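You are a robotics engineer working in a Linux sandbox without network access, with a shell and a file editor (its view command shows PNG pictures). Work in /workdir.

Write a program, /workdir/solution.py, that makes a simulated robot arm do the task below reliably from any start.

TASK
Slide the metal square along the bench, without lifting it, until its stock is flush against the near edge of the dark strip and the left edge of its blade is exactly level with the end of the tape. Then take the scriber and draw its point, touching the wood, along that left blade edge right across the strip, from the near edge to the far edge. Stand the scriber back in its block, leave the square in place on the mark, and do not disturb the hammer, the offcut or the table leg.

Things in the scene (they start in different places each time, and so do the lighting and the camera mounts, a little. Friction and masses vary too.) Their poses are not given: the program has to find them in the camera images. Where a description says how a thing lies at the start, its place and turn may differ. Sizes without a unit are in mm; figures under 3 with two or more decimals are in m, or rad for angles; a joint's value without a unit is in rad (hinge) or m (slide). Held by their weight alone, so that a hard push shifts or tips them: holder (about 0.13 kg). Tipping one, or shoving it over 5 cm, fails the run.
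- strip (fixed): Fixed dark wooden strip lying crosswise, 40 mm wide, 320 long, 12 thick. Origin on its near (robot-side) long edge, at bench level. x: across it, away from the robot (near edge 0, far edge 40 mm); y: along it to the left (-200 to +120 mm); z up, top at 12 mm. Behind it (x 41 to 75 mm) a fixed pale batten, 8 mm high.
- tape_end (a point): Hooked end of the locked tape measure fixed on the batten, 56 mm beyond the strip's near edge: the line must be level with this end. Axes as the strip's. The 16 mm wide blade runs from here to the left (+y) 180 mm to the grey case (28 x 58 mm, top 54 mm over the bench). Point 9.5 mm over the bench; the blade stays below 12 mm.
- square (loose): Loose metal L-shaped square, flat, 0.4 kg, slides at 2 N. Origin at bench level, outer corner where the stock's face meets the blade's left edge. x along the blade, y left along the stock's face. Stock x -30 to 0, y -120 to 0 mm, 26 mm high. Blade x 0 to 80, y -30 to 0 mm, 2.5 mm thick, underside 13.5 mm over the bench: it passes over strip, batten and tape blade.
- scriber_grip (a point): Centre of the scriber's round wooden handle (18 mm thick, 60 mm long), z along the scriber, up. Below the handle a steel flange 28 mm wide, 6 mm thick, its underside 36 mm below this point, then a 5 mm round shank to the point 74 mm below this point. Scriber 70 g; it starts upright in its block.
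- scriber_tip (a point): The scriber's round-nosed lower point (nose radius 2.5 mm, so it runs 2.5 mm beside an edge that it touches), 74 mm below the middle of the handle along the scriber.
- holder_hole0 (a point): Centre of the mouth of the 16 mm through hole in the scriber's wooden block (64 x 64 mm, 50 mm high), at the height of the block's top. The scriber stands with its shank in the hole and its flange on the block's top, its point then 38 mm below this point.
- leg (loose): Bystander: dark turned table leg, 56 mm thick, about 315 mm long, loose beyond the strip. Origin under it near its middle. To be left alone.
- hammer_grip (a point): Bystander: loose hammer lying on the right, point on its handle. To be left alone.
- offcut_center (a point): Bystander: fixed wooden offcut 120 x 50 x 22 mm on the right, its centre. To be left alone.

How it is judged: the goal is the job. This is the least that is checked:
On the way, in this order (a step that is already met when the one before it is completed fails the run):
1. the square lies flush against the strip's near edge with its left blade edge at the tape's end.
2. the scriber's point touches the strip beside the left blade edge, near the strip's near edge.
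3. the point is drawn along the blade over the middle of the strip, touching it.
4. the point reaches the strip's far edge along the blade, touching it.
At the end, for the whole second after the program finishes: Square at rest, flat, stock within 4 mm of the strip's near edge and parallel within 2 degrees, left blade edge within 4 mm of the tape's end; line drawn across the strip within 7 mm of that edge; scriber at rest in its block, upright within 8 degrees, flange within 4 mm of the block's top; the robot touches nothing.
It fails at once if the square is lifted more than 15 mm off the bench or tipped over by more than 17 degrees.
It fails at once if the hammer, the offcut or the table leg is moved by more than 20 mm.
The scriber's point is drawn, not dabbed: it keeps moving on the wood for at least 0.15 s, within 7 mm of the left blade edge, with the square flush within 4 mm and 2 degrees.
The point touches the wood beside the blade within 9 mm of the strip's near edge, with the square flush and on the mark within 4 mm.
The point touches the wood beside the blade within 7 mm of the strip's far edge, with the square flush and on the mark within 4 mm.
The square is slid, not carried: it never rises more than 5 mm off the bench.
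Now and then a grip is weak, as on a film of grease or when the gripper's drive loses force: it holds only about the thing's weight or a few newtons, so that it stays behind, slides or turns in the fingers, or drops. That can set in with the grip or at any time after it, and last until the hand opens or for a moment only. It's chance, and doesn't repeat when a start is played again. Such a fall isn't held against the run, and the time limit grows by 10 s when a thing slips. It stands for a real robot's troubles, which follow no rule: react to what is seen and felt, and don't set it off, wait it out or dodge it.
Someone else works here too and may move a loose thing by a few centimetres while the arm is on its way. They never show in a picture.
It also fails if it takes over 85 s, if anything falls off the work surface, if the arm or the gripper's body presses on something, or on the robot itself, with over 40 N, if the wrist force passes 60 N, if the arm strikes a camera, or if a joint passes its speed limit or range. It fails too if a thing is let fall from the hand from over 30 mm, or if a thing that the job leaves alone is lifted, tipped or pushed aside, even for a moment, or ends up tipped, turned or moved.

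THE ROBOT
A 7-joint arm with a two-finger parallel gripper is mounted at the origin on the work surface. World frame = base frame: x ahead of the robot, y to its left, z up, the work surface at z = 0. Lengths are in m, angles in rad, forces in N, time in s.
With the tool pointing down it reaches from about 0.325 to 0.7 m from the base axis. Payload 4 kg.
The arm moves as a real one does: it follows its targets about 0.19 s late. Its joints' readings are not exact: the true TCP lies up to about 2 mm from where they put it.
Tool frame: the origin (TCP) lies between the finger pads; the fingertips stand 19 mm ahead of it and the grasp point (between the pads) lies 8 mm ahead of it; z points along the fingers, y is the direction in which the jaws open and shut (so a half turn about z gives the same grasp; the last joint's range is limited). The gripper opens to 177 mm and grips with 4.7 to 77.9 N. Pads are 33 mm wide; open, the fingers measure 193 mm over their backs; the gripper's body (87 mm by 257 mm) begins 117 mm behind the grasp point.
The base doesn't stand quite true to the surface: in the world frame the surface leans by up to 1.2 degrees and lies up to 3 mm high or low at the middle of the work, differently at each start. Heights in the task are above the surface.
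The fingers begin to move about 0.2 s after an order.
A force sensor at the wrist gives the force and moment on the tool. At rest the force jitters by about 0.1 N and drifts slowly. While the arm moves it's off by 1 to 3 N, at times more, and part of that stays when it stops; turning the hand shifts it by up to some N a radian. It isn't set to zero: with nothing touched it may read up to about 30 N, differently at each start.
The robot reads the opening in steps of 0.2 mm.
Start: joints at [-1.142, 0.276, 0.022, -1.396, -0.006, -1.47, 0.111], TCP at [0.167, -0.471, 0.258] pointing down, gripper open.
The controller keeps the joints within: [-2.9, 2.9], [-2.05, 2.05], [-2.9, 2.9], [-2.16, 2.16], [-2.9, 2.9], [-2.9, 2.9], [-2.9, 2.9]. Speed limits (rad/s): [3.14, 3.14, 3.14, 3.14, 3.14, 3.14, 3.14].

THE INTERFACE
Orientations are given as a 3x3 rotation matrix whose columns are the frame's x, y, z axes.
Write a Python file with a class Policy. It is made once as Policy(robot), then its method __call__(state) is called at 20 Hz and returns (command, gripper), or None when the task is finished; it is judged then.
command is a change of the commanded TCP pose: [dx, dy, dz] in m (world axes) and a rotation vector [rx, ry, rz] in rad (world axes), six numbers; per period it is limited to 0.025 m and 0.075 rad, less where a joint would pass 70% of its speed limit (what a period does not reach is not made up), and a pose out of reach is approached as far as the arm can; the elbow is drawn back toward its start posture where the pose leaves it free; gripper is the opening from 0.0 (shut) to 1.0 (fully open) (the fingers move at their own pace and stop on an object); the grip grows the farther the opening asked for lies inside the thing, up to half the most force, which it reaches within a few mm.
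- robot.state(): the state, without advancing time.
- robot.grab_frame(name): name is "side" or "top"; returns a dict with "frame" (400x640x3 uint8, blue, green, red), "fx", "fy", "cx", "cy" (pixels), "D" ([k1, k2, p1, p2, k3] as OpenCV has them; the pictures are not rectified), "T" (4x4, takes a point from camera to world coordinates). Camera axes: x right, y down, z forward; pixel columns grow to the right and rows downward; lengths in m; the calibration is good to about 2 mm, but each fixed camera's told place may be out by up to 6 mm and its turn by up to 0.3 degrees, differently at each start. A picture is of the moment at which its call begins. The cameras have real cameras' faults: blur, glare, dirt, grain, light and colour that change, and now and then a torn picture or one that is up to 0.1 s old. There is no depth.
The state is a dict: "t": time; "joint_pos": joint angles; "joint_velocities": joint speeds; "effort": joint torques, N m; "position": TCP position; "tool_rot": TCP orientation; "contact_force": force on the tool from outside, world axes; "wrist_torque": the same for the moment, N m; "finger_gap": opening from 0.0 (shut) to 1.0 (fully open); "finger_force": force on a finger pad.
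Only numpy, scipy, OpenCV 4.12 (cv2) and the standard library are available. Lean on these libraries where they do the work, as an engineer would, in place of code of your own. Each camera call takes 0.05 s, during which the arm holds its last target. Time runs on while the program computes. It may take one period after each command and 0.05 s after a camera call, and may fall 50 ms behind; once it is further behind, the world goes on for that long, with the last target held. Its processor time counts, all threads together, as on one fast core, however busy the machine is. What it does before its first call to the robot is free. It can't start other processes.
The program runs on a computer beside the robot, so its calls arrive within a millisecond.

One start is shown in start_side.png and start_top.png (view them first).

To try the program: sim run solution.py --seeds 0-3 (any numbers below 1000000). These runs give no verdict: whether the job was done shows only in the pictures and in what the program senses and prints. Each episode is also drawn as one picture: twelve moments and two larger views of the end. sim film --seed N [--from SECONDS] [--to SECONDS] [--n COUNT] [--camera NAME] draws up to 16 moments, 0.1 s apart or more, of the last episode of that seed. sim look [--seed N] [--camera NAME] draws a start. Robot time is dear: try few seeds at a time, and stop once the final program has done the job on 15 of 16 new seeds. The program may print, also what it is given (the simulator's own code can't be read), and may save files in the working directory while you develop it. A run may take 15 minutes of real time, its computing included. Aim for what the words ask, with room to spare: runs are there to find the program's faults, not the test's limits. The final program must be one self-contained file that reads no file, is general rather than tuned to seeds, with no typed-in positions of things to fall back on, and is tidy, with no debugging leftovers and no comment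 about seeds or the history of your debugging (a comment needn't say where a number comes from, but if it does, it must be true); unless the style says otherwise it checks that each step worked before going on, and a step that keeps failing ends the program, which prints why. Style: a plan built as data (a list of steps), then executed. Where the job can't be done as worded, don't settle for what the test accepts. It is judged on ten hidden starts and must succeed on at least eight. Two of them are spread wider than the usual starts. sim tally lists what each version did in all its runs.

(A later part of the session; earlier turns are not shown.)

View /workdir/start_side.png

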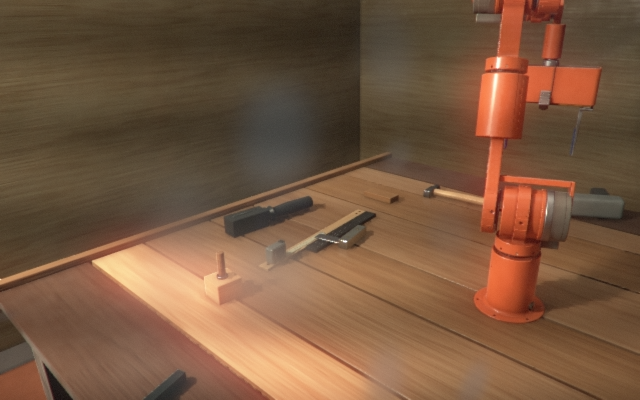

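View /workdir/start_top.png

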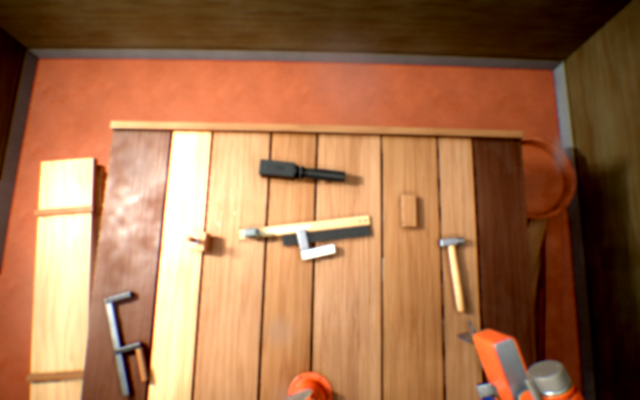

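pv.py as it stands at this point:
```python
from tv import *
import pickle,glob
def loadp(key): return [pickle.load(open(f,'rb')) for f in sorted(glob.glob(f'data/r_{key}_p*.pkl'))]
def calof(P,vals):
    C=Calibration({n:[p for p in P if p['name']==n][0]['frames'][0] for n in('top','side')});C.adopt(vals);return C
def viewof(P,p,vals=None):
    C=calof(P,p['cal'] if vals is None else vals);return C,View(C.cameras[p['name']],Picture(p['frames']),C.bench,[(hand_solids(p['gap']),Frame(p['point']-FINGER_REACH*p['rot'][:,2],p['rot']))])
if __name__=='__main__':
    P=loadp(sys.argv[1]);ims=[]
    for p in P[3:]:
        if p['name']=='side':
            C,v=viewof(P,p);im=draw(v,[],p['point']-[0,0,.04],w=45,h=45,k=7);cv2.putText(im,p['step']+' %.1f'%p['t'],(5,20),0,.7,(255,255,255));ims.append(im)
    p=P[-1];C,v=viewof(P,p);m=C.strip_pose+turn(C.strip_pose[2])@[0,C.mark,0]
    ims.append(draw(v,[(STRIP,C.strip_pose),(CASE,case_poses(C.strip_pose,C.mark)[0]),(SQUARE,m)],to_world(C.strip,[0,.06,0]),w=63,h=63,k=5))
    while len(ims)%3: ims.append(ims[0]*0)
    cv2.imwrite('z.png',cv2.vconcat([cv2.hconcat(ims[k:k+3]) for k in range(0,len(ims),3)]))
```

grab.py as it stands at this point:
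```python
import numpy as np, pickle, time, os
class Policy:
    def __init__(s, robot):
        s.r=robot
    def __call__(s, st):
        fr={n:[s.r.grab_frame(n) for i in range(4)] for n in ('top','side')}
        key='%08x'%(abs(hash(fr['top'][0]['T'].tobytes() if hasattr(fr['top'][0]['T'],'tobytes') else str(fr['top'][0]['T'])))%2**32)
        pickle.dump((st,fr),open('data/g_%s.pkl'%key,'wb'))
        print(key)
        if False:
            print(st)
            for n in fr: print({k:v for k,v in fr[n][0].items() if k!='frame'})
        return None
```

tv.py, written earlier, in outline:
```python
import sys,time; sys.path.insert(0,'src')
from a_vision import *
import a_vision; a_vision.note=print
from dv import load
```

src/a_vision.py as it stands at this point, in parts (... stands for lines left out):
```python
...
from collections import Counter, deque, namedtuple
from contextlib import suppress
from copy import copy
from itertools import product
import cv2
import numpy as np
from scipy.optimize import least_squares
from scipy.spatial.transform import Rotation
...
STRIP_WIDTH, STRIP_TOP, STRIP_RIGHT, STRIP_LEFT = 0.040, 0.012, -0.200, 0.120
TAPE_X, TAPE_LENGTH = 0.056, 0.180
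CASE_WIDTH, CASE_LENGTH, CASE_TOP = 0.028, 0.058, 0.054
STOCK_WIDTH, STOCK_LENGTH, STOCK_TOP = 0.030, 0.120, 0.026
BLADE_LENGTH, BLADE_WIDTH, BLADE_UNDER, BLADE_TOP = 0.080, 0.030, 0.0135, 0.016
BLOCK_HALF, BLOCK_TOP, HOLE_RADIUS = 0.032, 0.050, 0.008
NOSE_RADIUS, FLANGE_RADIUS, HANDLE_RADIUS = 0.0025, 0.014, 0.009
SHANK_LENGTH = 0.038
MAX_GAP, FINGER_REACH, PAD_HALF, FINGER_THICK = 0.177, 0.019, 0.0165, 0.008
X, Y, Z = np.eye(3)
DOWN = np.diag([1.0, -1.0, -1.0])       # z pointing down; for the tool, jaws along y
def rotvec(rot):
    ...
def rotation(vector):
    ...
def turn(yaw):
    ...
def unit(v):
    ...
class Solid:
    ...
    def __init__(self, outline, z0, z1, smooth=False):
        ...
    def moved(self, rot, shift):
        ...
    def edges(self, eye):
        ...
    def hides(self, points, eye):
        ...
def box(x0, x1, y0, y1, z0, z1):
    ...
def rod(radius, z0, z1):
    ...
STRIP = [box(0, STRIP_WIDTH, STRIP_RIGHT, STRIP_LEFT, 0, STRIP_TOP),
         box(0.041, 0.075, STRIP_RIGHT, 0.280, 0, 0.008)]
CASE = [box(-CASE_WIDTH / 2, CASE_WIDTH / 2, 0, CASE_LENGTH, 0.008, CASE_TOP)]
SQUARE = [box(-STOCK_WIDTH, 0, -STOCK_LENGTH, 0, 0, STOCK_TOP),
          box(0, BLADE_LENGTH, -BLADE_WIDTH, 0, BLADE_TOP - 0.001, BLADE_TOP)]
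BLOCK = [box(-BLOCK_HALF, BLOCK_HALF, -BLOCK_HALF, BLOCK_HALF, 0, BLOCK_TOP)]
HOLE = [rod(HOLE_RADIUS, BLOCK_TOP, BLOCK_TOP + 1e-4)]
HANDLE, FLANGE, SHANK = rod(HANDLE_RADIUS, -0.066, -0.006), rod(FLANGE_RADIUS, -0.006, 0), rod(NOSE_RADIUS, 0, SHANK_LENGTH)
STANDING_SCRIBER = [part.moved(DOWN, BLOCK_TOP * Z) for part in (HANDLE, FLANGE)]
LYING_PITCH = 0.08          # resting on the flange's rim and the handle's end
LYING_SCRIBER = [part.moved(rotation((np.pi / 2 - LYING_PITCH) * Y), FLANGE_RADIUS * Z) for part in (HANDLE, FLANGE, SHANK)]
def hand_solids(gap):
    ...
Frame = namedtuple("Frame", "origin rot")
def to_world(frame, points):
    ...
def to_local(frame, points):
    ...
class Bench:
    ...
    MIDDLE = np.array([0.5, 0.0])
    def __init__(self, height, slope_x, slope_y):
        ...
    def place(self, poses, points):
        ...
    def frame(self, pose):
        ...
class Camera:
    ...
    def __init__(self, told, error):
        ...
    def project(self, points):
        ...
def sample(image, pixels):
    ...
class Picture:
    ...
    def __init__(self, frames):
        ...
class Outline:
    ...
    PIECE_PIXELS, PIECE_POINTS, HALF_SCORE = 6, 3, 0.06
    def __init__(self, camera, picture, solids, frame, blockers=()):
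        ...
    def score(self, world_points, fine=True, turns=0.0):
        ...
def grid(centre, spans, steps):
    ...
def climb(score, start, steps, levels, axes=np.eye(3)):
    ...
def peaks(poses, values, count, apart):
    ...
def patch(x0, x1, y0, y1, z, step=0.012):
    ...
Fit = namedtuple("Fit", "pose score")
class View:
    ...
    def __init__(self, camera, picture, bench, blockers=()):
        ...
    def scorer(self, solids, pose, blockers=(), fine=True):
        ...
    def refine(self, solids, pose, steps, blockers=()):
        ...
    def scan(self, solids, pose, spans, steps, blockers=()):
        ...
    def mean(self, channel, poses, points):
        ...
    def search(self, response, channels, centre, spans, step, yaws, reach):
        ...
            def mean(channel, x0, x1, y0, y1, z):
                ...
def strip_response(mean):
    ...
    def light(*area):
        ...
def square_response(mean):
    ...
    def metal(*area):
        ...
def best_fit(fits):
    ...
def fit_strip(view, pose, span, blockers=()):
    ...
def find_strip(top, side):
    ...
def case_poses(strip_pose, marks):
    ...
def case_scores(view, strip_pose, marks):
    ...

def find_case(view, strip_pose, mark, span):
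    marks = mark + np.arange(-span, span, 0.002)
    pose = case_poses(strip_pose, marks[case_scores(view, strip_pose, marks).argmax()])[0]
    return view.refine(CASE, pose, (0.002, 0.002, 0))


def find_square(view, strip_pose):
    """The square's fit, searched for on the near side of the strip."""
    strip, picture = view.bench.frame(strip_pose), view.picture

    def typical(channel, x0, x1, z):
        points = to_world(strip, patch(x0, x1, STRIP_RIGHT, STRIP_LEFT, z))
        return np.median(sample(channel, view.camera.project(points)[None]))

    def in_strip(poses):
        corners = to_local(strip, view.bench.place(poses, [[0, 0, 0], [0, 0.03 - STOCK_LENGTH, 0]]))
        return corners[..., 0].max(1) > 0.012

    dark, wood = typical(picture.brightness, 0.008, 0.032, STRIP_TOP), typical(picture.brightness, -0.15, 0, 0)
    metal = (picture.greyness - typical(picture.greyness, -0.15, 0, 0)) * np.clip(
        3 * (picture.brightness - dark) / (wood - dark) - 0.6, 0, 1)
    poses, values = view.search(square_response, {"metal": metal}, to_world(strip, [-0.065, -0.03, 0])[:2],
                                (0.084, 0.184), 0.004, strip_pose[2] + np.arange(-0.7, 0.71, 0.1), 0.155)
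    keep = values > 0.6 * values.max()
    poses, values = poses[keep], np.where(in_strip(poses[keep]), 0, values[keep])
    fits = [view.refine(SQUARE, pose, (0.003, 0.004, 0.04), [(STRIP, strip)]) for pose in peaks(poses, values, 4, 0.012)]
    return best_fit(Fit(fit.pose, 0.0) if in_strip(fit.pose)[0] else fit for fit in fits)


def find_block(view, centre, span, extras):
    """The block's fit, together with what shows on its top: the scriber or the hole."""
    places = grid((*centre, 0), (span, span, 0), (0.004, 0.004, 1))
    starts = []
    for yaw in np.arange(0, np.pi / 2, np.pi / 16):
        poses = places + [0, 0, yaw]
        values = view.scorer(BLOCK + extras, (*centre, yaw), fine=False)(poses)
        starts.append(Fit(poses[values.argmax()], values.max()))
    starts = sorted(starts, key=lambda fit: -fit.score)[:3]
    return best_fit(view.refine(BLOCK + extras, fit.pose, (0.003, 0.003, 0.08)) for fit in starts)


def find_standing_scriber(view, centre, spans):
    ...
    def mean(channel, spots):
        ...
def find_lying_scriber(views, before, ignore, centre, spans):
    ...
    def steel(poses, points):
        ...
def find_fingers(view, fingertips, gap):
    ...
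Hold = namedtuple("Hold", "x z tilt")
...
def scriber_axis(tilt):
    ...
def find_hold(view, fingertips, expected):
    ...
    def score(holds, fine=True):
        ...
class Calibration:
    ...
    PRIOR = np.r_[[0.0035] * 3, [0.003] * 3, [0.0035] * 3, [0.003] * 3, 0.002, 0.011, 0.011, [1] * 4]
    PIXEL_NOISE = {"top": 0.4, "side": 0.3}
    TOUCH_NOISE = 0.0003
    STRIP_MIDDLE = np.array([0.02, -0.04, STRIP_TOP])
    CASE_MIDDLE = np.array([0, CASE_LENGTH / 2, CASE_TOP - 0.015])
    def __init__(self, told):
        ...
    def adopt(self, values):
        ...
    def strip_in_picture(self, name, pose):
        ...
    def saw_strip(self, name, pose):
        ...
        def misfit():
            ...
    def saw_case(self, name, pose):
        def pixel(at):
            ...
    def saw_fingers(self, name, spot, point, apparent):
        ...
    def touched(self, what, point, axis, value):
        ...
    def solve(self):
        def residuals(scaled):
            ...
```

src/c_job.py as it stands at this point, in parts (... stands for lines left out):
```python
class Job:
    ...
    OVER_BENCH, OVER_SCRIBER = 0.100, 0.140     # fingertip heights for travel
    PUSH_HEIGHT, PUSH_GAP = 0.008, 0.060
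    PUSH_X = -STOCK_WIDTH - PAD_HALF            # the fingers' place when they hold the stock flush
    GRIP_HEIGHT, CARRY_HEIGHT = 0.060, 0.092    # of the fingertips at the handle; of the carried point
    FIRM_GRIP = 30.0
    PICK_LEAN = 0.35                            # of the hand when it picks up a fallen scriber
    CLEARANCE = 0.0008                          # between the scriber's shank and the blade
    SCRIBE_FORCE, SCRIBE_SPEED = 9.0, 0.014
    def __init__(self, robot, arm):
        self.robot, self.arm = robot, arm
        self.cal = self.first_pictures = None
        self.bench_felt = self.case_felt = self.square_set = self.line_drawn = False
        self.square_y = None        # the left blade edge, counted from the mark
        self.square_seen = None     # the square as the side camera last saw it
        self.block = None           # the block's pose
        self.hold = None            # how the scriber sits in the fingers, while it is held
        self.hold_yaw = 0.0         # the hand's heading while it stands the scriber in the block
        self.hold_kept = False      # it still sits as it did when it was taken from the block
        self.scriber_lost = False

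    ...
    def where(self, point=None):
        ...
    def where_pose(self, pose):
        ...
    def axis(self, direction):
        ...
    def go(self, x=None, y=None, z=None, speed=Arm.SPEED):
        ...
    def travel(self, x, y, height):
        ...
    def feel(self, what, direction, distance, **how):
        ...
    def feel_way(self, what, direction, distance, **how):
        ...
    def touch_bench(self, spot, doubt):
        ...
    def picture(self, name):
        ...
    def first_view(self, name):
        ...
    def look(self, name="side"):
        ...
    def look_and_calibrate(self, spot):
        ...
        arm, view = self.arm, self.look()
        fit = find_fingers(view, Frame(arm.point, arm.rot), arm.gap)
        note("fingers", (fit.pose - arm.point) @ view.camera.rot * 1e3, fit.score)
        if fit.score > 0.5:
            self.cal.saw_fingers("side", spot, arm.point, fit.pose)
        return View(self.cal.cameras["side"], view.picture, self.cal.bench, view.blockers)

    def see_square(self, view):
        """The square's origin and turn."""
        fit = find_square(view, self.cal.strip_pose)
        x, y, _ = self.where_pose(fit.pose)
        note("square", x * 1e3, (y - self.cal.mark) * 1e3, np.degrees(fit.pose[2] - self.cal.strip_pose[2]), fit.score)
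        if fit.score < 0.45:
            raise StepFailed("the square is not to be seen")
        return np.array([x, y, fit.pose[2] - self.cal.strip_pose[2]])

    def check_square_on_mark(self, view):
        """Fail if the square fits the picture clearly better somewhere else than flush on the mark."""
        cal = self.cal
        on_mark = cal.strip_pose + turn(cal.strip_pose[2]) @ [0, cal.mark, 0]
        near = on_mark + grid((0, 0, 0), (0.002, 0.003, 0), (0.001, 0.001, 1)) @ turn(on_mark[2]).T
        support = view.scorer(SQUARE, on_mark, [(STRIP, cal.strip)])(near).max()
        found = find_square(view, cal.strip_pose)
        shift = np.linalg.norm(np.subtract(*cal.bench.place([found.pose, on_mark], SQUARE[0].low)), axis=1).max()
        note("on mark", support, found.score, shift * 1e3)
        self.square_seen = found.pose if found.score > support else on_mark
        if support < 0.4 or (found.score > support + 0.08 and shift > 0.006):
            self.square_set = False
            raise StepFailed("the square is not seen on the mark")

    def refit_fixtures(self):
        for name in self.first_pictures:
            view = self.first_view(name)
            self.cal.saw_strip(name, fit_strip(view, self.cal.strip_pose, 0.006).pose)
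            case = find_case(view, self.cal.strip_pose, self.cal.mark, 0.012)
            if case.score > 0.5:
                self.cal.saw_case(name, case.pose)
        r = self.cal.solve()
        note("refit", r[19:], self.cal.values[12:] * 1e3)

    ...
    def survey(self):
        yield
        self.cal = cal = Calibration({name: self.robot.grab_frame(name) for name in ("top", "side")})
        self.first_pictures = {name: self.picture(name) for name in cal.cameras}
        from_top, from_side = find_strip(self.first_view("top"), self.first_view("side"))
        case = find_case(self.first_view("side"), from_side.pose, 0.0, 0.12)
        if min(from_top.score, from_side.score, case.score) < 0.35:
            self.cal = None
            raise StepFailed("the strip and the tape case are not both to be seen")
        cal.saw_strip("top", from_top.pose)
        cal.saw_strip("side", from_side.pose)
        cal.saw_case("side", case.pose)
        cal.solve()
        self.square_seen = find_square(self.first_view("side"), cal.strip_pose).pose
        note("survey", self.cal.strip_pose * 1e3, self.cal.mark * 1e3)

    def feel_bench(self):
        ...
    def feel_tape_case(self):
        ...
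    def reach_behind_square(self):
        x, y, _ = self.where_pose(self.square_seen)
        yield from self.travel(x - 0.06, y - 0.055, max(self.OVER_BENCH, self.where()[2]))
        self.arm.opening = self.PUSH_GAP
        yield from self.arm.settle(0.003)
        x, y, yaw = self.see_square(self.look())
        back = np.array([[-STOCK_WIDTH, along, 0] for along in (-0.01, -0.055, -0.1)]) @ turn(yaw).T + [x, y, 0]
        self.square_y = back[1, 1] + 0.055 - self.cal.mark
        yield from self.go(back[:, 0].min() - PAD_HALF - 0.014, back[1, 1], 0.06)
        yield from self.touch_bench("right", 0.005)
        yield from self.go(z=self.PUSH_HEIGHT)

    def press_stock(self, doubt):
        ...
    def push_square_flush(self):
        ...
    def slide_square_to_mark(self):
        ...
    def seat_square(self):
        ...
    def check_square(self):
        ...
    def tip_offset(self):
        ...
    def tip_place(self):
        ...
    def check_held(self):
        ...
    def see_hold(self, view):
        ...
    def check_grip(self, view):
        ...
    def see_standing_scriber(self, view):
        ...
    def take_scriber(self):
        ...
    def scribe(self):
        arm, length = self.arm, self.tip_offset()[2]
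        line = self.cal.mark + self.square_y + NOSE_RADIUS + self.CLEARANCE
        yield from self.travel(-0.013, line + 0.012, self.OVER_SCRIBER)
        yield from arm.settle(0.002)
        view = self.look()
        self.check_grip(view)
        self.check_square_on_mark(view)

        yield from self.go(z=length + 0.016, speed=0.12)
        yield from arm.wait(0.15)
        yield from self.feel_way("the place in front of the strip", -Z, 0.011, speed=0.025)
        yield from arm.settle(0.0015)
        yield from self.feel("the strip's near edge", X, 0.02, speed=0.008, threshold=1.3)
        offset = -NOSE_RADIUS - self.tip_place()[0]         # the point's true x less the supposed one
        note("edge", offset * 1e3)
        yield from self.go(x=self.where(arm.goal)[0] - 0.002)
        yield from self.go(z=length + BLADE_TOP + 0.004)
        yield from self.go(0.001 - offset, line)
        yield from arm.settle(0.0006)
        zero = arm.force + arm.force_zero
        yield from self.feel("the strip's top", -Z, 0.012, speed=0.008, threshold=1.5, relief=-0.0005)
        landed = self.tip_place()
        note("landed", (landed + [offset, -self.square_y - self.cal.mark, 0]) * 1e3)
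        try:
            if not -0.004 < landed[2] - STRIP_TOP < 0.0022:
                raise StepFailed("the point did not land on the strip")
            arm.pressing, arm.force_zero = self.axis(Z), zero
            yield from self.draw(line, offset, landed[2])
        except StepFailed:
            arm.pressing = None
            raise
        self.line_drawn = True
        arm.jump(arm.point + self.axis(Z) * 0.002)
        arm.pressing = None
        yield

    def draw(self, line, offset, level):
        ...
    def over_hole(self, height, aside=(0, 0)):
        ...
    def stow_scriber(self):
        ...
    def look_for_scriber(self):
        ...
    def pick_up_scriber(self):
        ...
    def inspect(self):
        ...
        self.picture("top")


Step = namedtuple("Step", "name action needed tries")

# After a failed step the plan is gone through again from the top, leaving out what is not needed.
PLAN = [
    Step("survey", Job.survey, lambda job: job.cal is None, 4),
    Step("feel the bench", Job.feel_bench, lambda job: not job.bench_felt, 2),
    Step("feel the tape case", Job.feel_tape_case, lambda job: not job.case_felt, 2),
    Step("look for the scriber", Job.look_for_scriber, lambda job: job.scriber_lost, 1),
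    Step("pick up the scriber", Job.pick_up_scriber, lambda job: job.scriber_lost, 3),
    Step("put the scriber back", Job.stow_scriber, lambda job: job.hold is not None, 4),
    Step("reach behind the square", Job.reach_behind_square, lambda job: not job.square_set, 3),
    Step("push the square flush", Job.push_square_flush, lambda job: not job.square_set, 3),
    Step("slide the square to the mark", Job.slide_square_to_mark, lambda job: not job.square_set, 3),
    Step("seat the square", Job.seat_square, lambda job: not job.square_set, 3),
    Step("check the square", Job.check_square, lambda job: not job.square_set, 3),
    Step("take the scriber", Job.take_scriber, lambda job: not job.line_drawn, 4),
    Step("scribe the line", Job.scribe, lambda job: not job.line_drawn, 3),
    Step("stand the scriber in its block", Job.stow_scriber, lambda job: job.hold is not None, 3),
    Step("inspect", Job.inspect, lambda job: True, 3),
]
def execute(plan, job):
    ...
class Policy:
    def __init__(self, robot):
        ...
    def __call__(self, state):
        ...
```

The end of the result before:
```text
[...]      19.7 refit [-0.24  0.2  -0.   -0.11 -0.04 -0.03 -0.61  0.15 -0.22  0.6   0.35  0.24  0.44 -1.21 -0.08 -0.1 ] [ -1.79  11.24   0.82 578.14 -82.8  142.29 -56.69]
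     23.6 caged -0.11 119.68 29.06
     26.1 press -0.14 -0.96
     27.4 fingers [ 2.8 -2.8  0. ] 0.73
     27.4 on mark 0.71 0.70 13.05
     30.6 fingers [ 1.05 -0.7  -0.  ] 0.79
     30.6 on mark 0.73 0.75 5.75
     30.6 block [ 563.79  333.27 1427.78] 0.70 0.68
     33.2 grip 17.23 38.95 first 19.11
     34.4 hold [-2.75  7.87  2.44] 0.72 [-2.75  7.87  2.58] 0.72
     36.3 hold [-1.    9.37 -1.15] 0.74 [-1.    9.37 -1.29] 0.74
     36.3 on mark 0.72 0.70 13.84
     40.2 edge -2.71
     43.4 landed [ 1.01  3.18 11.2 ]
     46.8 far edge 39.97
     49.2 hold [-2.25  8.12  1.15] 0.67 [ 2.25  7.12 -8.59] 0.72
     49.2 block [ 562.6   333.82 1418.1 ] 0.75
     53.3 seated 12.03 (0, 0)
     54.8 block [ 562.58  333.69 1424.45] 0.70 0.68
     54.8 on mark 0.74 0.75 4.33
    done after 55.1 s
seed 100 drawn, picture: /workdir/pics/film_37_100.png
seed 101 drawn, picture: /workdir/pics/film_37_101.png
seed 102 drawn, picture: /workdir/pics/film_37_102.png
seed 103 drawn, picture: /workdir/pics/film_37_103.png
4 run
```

```bash
cd /workdir; cat > tq.py <<'E'
from pv import *
ims=[]
for key,i in (('383938',1),('383938',2),('383938',3),('433794',4),('969167',4)):
    P=loadp(key);p=P[i];C,v=viewof(P,p);f=find_square(v,C.strip_pose);c=to_world(C.strip,[0,-.04,0]);print(key,f.score)
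    a=draw(v,[(SQUARE,f.pose)],c,w=50,h=25,k=7);pic=v.picture
    pic.image=np.dstack([(pic.greyness+1)*250]*3);ims.append(np.hstack([a,draw(v,[],c,w=50,h=25,k=7)]))
cv2.imwrite('z.png',np.vstack(ims))
E
python3 tq.py
```

View /workdir/z.png

```text
383938 0.3618600478027363
383938 0.5662488859914678
383938 0.0
433794 0.6270307422129883
969167 0.6729396674169604
```

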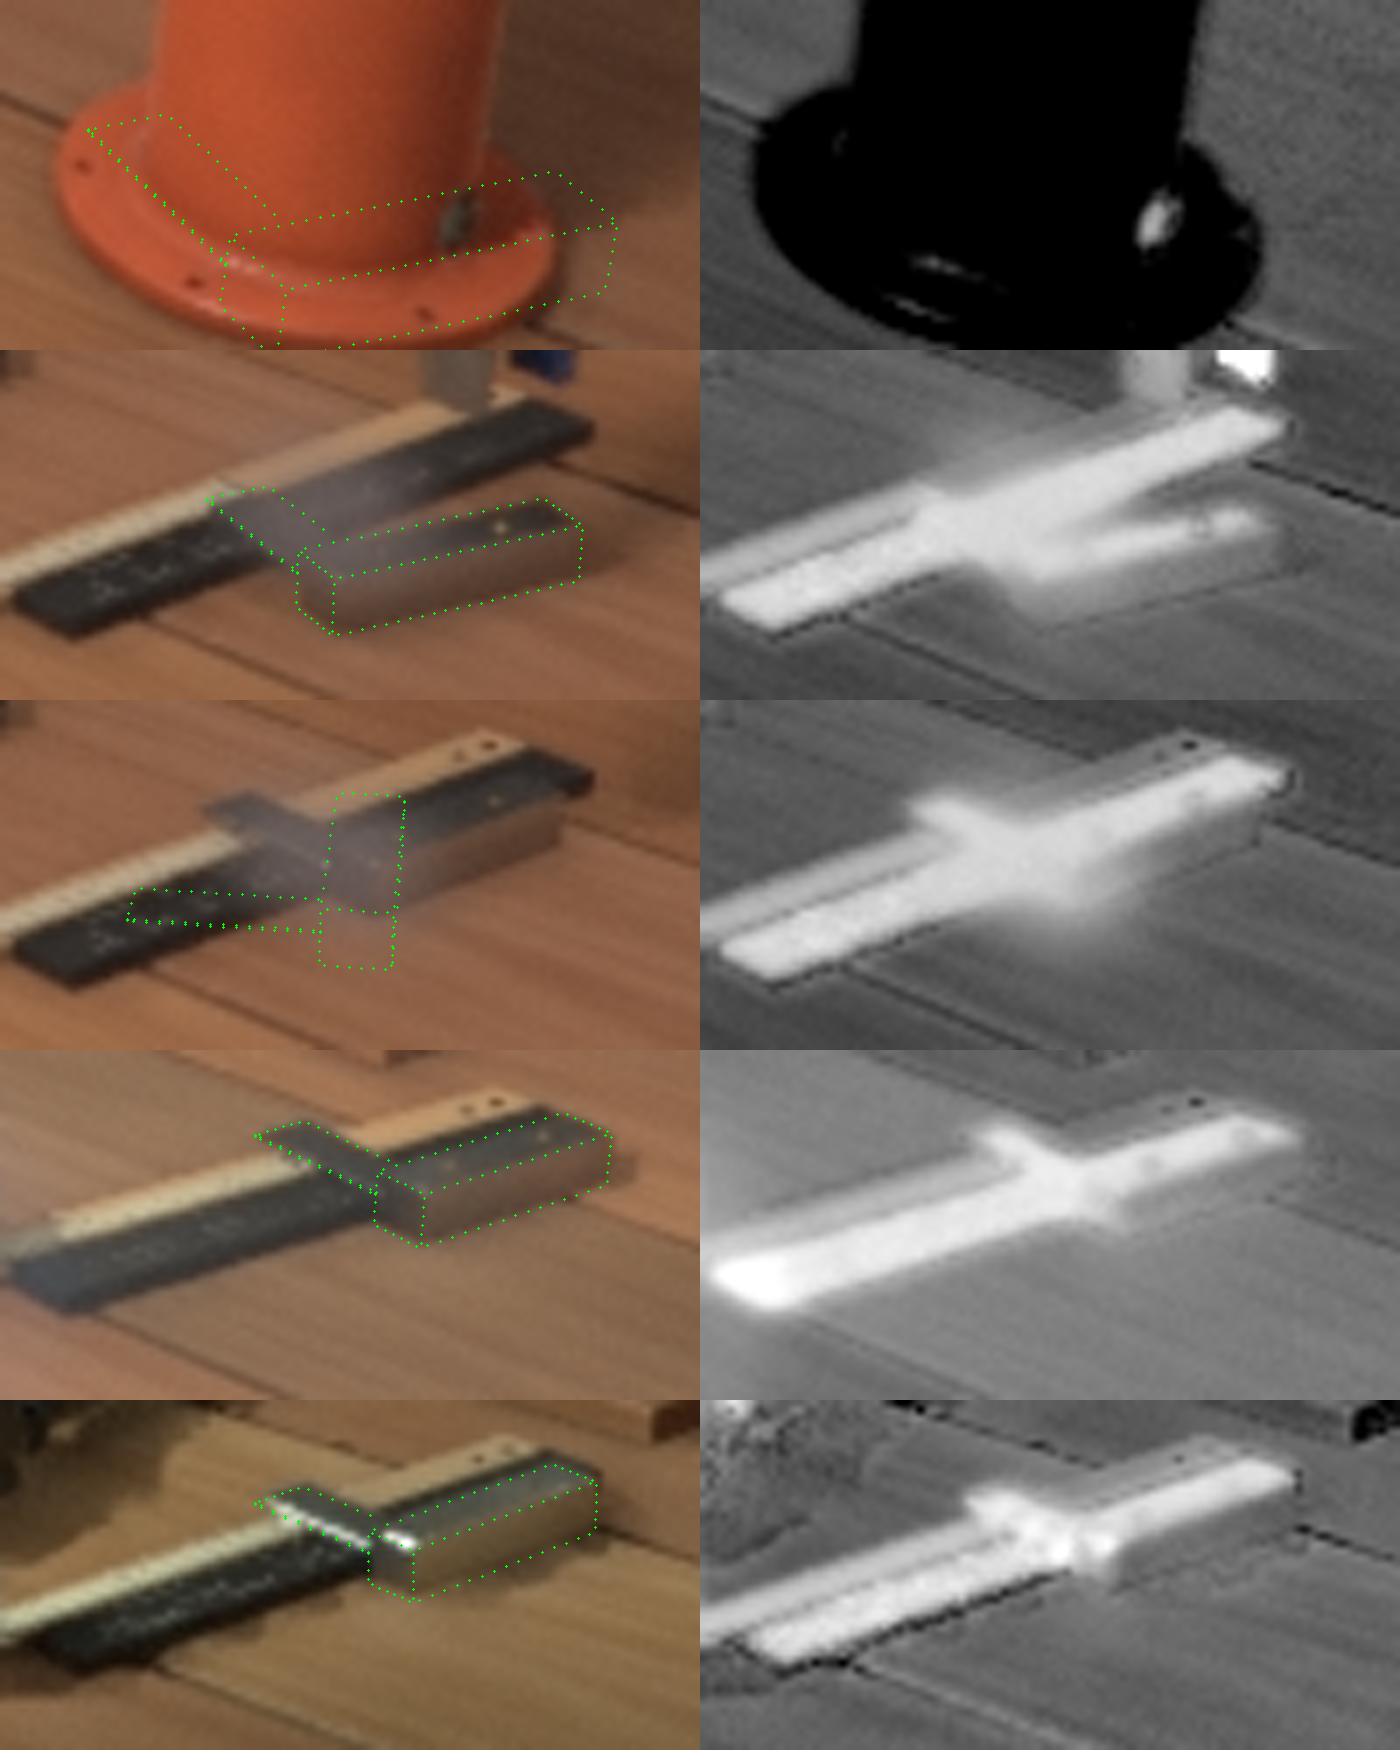

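```bash
cd /workdir; python3 - <<'E'
def rep(a,b):
    global s
    assert a in s,a
    s=s.replace(a,b)
def between(a,b,new):
    global s
    i=s.index(a);j=s.index(b,i);s=s[:i]+new+s[j:]
s=open('src/a_vision.py').read()
rep('''def find_square(view, strip_pose):
    """The square's fit, searched for on the near side of the strip."""''','''def find_square(view, strip_pose, last=None):
    """The square's fit, searched for by colour on the near side of the strip, and by edges near its last pose."""''')
between("    fits = [view.refine(SQUARE, pose, (0.003","def find_block",'''    starts, blockers = list(peaks(poses, values, 4, 0.012)), [(STRIP, strip)]
    if last is not None:
        for yaw in np.arange(-0.3, 0.31, 0.1):
            poses = last + grid((0, 0, yaw), (0.048, 0.048, 0), (0.004, 0.006, 1)) @ turn(last[2]).T
            values = view.scorer(SQUARE, last + yaw * Z, blockers, fine=False)(poses)
            starts.append(poses[np.where(in_strip(poses), 0, values).argmax()])
    fits = [view.refine(SQUARE, pose, (0.003, 0.004, 0.04), blockers) for pose in starts]
    return best_fit(Fit(fit.pose, 0.0) if in_strip(fit.pose)[0] else fit for fit in fits)


def agree(views, solids, fits, blockers=()):
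    """Of the fits that the views came to on their own, the one that they support best together."""
    joint = []
    for fit in fits:
        each = [view.refine(solids, view.scan(solids, fit.pose, (0.012, 0.012, 0), (0.003, 0.003, 1), blockers),
                            (0.002, 0.002, 0.03), blockers) for view in views]
        weights = [one.score ** 2 + 1e-9 for one in each]
        joint.append(Fit(np.average([one.pose for one in each], 0, weights), np.mean([one.score for one in each])))
    return best_fit(joint)


''')
open('src/a_vision.py','w').write(s)
s=open('src/c_job.py').read()
between("    def see_square(self","    def check_square_on_mark",'''    def locate_square(self, views):
        fits = [find_square(view, self.cal.strip_pose) for view in views]
        fit = agree(views, SQUARE, fits, [(STRIP, self.cal.strip)])
        if fit.score < 0.4:
            raise StepFailed("the square is not to be seen")
        self.square_seen = fit.pose

    def follow_square(self):
        """Look again from close by, in case the square has been moved; if in doubt, use both cameras."""
        view, blockers = self.look(), [(STRIP, self.cal.strip)]
        start = view.scan(SQUARE, self.square_seen, (0.008, 0.008, 0), (0.002, 0.002, 1), blockers)
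        stayed = view.refine(SQUARE, start, (0.002, 0.002, 0.02), blockers)
        found = find_square(view, self.cal.strip_pose, self.square_seen)
        note("follow", (stayed.pose - self.square_seen) * [1e3, 1e3, 57.3], stayed.score, (found.pose - self.square_seen) * [1e3, 1e3, 57.3], found.score)
        if stayed.score > max(0.45, found.score - 0.04):
            self.square_seen = stayed.pose
        elif found.score > 0.6:
            self.square_seen = found.pose
        else:
            yield from self.arm.move(*self.arm.home)
            yield from self.arm.wait(0.2)
            self.locate_square([self.look(name) for name in self.first_pictures])
            x, y, _ = self.where_pose(self.square_seen)
            yield from self.travel(x - 0.06, y - 0.055, self.OVER_BENCH)

''')
rep('''        x, y, yaw = self.see_square(self.look())
''','''        yield from self.follow_square()
        (x, y, _), yaw = self.where_pose(self.square_seen), self.square_seen[2] - self.cal.strip_pose[2]
''')
between("        found = find_square(view, cal.strip_pose)\n","    def refit_fixtures",'''        found = find_square(view, cal.strip_pose)
        shift = np.linalg.norm(np.subtract(*cal.bench.place([found.pose, on_mark], SQUARE[0].low)), axis=1).max()
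        note("on mark", support, found.score, shift * 1e3)
        if not self.square_set:
            self.square_support = support
        self.square_seen = found.pose if found.score > support else on_mark
        if support < max(0.35, self.square_support - 0.09) or (found.score > support + 0.08 and shift > 0.006):
            self.square_set = False
            raise StepFailed("the square is not seen on the mark")

''')
rep('''"""Fail if the square fits the picture clearly better somewhere else than flush on the mark."""''','''"""Fail if the square fits clearly worse on the mark than somewhere else, or than it did when set."""''')
rep("        self.block = None ","        self.square_support = None  # how well it fitted on the mark when it had just been set\n        self.block = None ")
rep("# the square as the side camera last saw it","# the square's pose as last seen")
rep('''        self.square_seen = find_square(self.first_view("side"), cal.strip_pose).pose
''','''        self.locate_square([self.first_view(name) for name in cal.cameras])
''')
rep("            self.cal = None\n","")
rep("lambda job: job.cal is None","lambda job: job.square_seen is None")
rep("self.go(z=length + BLADE_TOP + 0.004)","self.go(z=length + BLADE_TOP + 0.007)")
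rep('''"the strip's top", -Z, 0.012, speed=0.008''','''"the strip's top", -Z, 0.016, speed=0.010''')
rep("< 0.0022:","< 0.006:")
rep("        self.line_drawn = True\n","        self.line_drawn, self.hold = True, self.hold._replace(z=self.hold.z + landed[2] - STRIP_TOP)\n")
open('src/c_job.py','w').write(s)
E
sim run grab.py --seeds 16-55 > g.log; grep -v peaks g.log | paste - - - | awk '/seed/{gsub(":","",$2); print "mv data/g_"$NF".pkl data/s"$2".pkl"}' | sh
cat > tv3.py <<'E'
from tv import *
import a_vision;a_vision.note=lambda *a:None
from multiprocessing import Pool
def survey(fr):
    C=Calibration({n:fr[n][0] for n in fr});P={n:Picture(fr[n][:3]) for n in fr}
    view=lambda n:View(C.cameras[n],P[n],C.bench)
    t,s=find_strip(view('top'),view('side'));c=find_case(view('side'),s.pose,0,.12)
    C.saw_strip('top',t.pose);C.saw_strip('side',s.pose);C.saw_case('side',c.pose);r=C.solve()
    V=[view(n) for n in P];q=agree(V,SQUARE,[find_square(v,C.strip_pose) for v in V],[(STRIP,C.strip)])
    h=find_standing_scriber(view('side'),np.array([.5,.4]),(.25,.25))
    return C,V,t,s,c,q,h,r
def smudge(fr,n,px,rng):
    yy,xx=np.mgrid[:400,:640];px=px+rng.normal(0,5,2);a=(.75*np.exp(-(((xx-px[0])**2+(yy-px[1])**2)/15**2)**1.5))[...,None]
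    col=fr[n][0]['frame'][150:300].mean()*np.array([1.1,1.05,1.1])
    return {k:[dict(f,frame=(f['frame']*(1-a)+a*col).astype(np.uint8)) if k==n else f for f in fr[k]] for k in fr}
def one(i):
    st,fr=load(i);C,V,t,s,c,q,h,r=survey(fr);L=lambda p:to_local(C.strip,C.bench.frame(p).origin)[:2]*1e3
    o=f"{i:2d} {C.strip_pose*[1e3,1e3,57.3]} m {C.mark*1e3:.0f} sq {L(q.pose)} {(q.pose[2]-C.strip_pose[2])*57.3:.0f} blk {L(h.pose)} r{np.hypot(*h.pose[:2]):.2f} | {t.score:.2f} {s.score:.2f} {c.score:.2f} {q.score:.2f} {h.score:.2f} res {np.abs(r).max():.1f}"
    rng=np.random.default_rng(i);cp=case_poses(C.strip_pose,C.mark)[0]
    for nm,n,p in (('case','side',[*cp[:2],.04]),('sq','side',[*q.pose[:2],.02]),('blk','side',[*h.pose[:2],.055]),('tstrip','top',to_world(C.strip,[.02,.12,0])),('sstrip','side',to_world(C.strip,[.02,.12,0]))):
        D,_,t2,s2,c2,q2,h2,_=survey(smudge(fr,n,C.cameras[n].project(np.array(p)),rng))
        e=np.array([np.linalg.norm((case_poses(D.strip_pose,D.mark)[0]-cp)[:2]),np.linalg.norm((q2.pose-q.pose)[:2]),np.linalg.norm((h2.pose-h.pose)[:2])])*1e3
        if e.max()>10 or min(c2.score,h2.score)<.36: o+=f"  [{nm}: {e.round()} {c2.score:.2f} {h2.score:.2f}]"
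    return o,draw(V[1],[(STRIP,C.strip_pose),(CASE,cp),(SQUARE,q.pose),(BLOCK+STANDING_SCRIBER,h.pose)],[.5,.2,.02],w=130,h=60,k=1.5)
if __name__=='__main__':
    R=Pool(4).map(one,range(56))
    for o,_ in R:print(o)
    ims=[r[1] for r in R[16:]];cv2.imwrite('z.png',np.vstack([np.hstack(ims[k:k+5]) for k in range(0,40,5)]))
E
OMP_NUM_THREADS=1 python3 tv3.py
```

View /workdir/z.png

```text
 0 [565.5 -61.9 -11.6] m 21 sq [-32.   20.8] 10 blk [-161.3  392.6] r0.60 | 0.63 0.68 0.65 0.77 0.71 res 0.7
 1 [577.  131.3  10.4] m -26 sq [-37.5 -30.4] 9 blk [ 17.8 340.9] r0.71 | 0.68 0.70 0.55 0.76 0.65 res 1.1
 2 [580.8 -34.7  -9.9] m 6 sq [-47.5 -29.7] 1 blk [-165.1  490.4] r0.69 | 0.76 0.73 0.70 0.80 0.61 res 0.9  [tstrip: [11.  4.  8.] 0.70 0.61]
 3 [567.5 -70.    1.7] m -25 sq [-49.2  -1.3] -3 blk [ -2.  388.6] r0.64 | 0.75 0.77 0.72 0.80 0.68 res 0.6
 4 [567.3 -69.3  -9.8] m -31 sq [-46.4   7.7] 15 blk [-67.7 372.9] r0.64 | 0.75 0.70 0.74 0.79 0.68 res 1.0
 5 [529.8  88.2  -5.6] m -30 sq [-50.6 -90.5] 6 blk [-162.3  327. ] r0.59 | 0.68 0.71 0.61 0.77 0.67 res 0.8
 6 [568.6  99.3  -3. ] m -9 sq [-41.2   7.9] -16 blk [-118.6  331.8] r0.64 | 0.76 0.71 0.53 0.77 0.57 res 0.6
 7 [490.2 -10.6  -6.3] m 20 sq [-30.9  47.8] -7 blk [ 45.7 399.1] r0.69 | 0.74 0.69 0.60 0.75 0.59 res 0.7
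 8 [536.6  73.1   6.2] m -34 sq [-42.2 -84. ] -8 blk [-16.  357.7] r0.64 | 0.79 0.72 0.65 0.79 0.65 res 0.6
 9 [ 501.7 -113.2    6. ] m 24 sq [-27.9 -40.9] 1 blk [120.4 387.7] r0.65 | 0.67 0.69 0.59 0.66 0.68 res 1.4
10 [ 491.8 -100.6   -8.4] m -55 sq [-29.9 -70.8] 12 blk [-100.5  519.1] r0.63 | 0.70 0.64 0.54 0.68 0.50 res 0.9
11 [516.7 -84.  -10.9] m 24 sq [-49.6  71.2] -5 blk [-201.8  552.6] r0.65 | 0.52 0.75 0.60 0.59 0.58 res 1.1
12 [606.8 -85.4  -7.8] m -49 sq [-48.8  -5.2] -17 blk [-258.6  453.9] r0.57 | 0.70 0.75 0.69 0.74 0.69 res 1.3
13 [466.4  78.2  -5.8] m 26 sq [-51.1  67.1] -7 blk [-77.5 396.2] r0.64 | 0.72 0.72 0.59 0.78 0.69 res 1.1
14 [536.   53.1   8.4] m -10 sq [-33.5 -23.7] 9 blk [ 66.  392.4] r0.71 | 0.68 0.63 0.60 0.77 0.60 res 1.1
15 [486.6 -39.7 -10.4] m -61 sq [-43.7 -68.6] 10 blk [-138.   368.8] r0.54 | 0.70 0.66 0.62 0.77 0.71 res 0.9
16 [472.5 102.5  -3.4] m -69 sq [ -29.7 -128.3] -11 blk [-56.1 194.7] r0.52 | 0.70 0.68 0.48 0.77 0.65 res 0.7  [case: [  1.   1. 120.] 0.42 0.32]
17 [570.4 -73.1  -3.5] m -37 sq [-36.6  -9.5] -8 blk [-99.1 476.4] r0.65 | 0.76 0.72 0.63 0.73 0.60 res 0.7
18 [510.5  43.4 -10.2] m -17 sq [-41.2 -22.1] -8 blk [-133.6  268.4] r0.54 | 0.59 0.65 0.48 0.55 0.56 res 0.5  [tstrip: [255. 123.  39.] 0.47 0.52]
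19 [598.9  17.2 -10.2] m 8 sq [-37.2 -28. ] 16 blk [-73.1 345.6] r0.69 | 0.75 0.71 0.66 0.82 0.67 res 0.8
20 [593.9  42.8   0.8] m -64 sq [-26.7 -45.5] 5 blk [-189.4  402.3] r0.60 | 0.66 0.69 0.66 0.75 0.71 res 1.0
21 [583.5 -22.   -9.7] m 40 sq [-46.7  75.6] -10 blk [-212.9  429.3] r0.62 | 0.73 0.70 0.58 0.76 0.63 res 1.6
22 [ 524.9 -118.9    3.4] m 25 sq [-29.9 -32.6] 4 blk [-20.2 546.9] r0.64 | 0.70 0.70 0.55 0.72 0.66 res 0.5
23 [501.5 -77.4  -8.9] m 18 sq [-45.2  34.7] -3 blk [-20.1 436.5] r0.65 | 0.77 0.75 0.61 0.76 0.70 res 1.3
24 [597.4 -76.   -0.3] m -13 sq [-49.5   8. ] 9 blk [-187.4  556.7] r0.63 | 0.80 0.75 0.63 0.83 0.68 res 0.6
25 [ 418.6 -127.9   -3. ] m -46 sq [ -32.4 -105.4] 11 blk [103.7 412.6] r0.61 | 0.73 0.73 0.65 0.76 0.72 res 0.7
26 [640.9  33.2   4.8] m -10 sq [-47.1 -12.8] 1 blk [-93.7 374.1] r0.65 | 0.75 0.69 0.70 0.77 0.61 res 1.0  [sstrip: [  0.   1. 245.] 0.65 0.51]
27 [653.3 -84.2  -4.4] m 19 sq [-44.1 -22.7] -4 blk [-216.3  419.4] r0.59 | 0.77 0.70 0.58 0.75 0.61 res 0.7  [case: [12.  1.  2.] 0.56 0.62]
28 [563.1 129.6 -10.4] m -33 sq [-27.8 -40. ] -7 blk [-182.6  341.2] r0.67 | 0.75 0.66 0.55 0.76 0.62 res 1.1
29 [643.7 -71.7  -4.9] m -67 sq [ -42.3 -128.9] 10 blk [-297.8  532.3] r0.62 | 0.76 0.70 0.55 0.79 0.52 res 1.0
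30 [485.2 -98.6   2.3] m 17 sq [-49.5  -3.4] -8 blk [162.1 413.5] r0.71 | 0.75 0.72 0.63 0.79 0.64 res 1.5
31 [610.6  25.1  -1.2] m -64 sq [-48.6 -11.7] 4 blk [ 69.9 153.2] r0.71 | 0.71 0.68 0.66 0.78 0.41 res 1.0  [case: [4. 1. 1.] 0.52 0.33]  [blk: [ 3.  1. 61.] 0.50 0.32]
32 [578.6  18.2  -4.5] m 33 sq [-33.7  59.3] -7 blk [-112.7  322.9] r0.60 | 0.74 0.73 0.56 0.79 0.68 res 0.8  [case: [10.  0.  2.] 0.48 0.66]
33 [600.1  49.1  -5.7] m -23 sq [-35.1 -74.8] -10 blk [-102.1  315.6] r0.65 | 0.75 0.62 0.55 0.73 0.61 res 1.0  [case: [10.  0.  0.] 0.42 0.61]
34 [465.1 -74.8  -2.5] m -53 sq [ -27.8 -115.6] 16 blk [-64.1 570.8] r0.66 | 0.73 0.69 0.57 0.78 0.62 res 0.5
35 [452.   37.7  10.2] m -65 sq [-29.1 -38.4] 12 blk [ 56.8 442.6] r0.65 | 0.71 0.58 0.52 0.79 0.67 res 1.2  [sq: [ 4.  0. 12.] 0.57 0.68]  [tstrip: [ 5.  1. 11.] 0.57 0.68]
36 [630.   84.4  -2.3] m -16 sq [-28.  -55.7] -6 blk [-183.7  275.4] r0.59 | 0.69 0.73 0.63 0.78 0.69 res 0.6
37 [512.8 -30.9   5. ] m -28 sq [-47.  -70.8] 11 blk [101.  418.9] r0.70 | 0.70 0.68 0.62 0.61 0.63 res 1.1
38 [460.   -5.6   2.8] m -66 sq [-38.6 -79. ] -12 blk [102.3 393.5] r0.67 | 0.75 0.66 0.56 0.80 0.61 res 0.8  [sq: [ 3.  1. 10.] 0.54 0.62]  [tstrip: [ 3.  2. 11.] 0.54 0.62]
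39 [549.2  60.2  -4.6] m 9 sq [-46.2  55.5] 10 blk [-164.8  360.7] r0.60 | 0.64 0.67 0.57 0.69 0.66 res 0.7
40 [500.7 -51.4 -10.1] m 22 sq [-40.6  25.6] -14 blk [-168.7  469.2] r0.61 | 0.75 0.71 0.56 0.73 0.65 res 0.8
41 [476.9  29.3   7.8] m -39 sq [-35.7 -64.6] 8 blk [183.5 231.8] r0.69 | 0.63 0.71 0.58 0.80 0.71 res 1.5
42 [564.8 -81.4   3.4] m 26 sq [-32.7 -24.4] -3 blk [ -2.3 405.7] r0.63 | 0.71 0.73 0.66 0.77 0.62 res 0.6
43 [468.5 -67.2   7.6] m -42 sq [-42.4 -63.9] 16 blk [ 70.7 420.4] r0.60 | 0.78 0.73 0.64 0.81 0.68 res 0.9
44 [470.2  95.5  11.4] m 20 sq [-42.1  32.9] 16 blk [ 55.6 375.7] r0.65 | 0.69 0.69 0.59 0.78 0.63 res 1.1
45 [566.3 -74.8   7. ] m 8 sq [-37.   -8.5] 5 blk [-58.1 366.7] r0.54 | 0.74 0.65 0.52 0.76 0.62 res 0.8
46 [ 628.4 -137.3    2.3] m -60 sq [-33.3 -64.4] 15 blk [-182.8  555.9] r0.59 | 0.77 0.69 0.68 0.78 0.56 res 1.4  [sq: [  3.   0. 315.] 0.72 0.35]
47 [553.6  50.   -9.2] m -31 sq [-28.6 -42.8] 9 blk [-46.5 276.6] r0.64 | 0.77 0.68 0.65 0.77 0.64 res 0.7
48 [641.   96.9   4.3] m 18 sq [-37.2  42.5] -13 blk [-173.6  203.7] r0.54 | 0.74 0.74 0.55 0.75 0.66 res 1.5
49 [526.4  88.6  -0.1] m -17 sq [-39.9   0.5] -3 blk [-66.3 388.8] r0.66 | 0.71 0.69 0.56 0.79 0.58 res 0.8
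50 [607.5 -97.2  10.4] m -4 sq [-37.2 -22.6] 18 blk [-15.3 431.9] r0.61 | 0.79 0.66 0.64 0.81 0.68 res 0.9
51 [460.2  49.4  -6.5] m -54 sq [-32.6 -64. ] 16 blk [-24.5 233.6] r0.54 | 0.77 0.64 0.53 0.76 0.63 res 1.5  [case: [24.  3.  8.] 0.34 0.60]
52 [532.2  35.8 -11.7] m 26 sq [-49.8  -9.8] 14 blk [-98.2 235. ] r0.56 | 0.76 0.66 0.62 0.79 0.69 res 1.0
53 [524.9  43.   10. ] m 2 sq [-33.2  51.3] -7 blk [ 57.8 388.8] r0.67 | 0.70 0.70 0.55 0.75 0.68 res 1.2
54 [475.7 -46.4   1.6] m -23 sq [-47.8  19.9] 0 blk [ 98.1 376.8] r0.65 | 0.70 0.70 0.63 0.58 0.68 res 0.7
55 [594.4 -42.1  -7.3] m 5 sq [-27.3 -43.7] -4 blk [-92.5 287.2] r0.60 | 0.65 0.67 0.61 0.79 0.71 res 1.8
```

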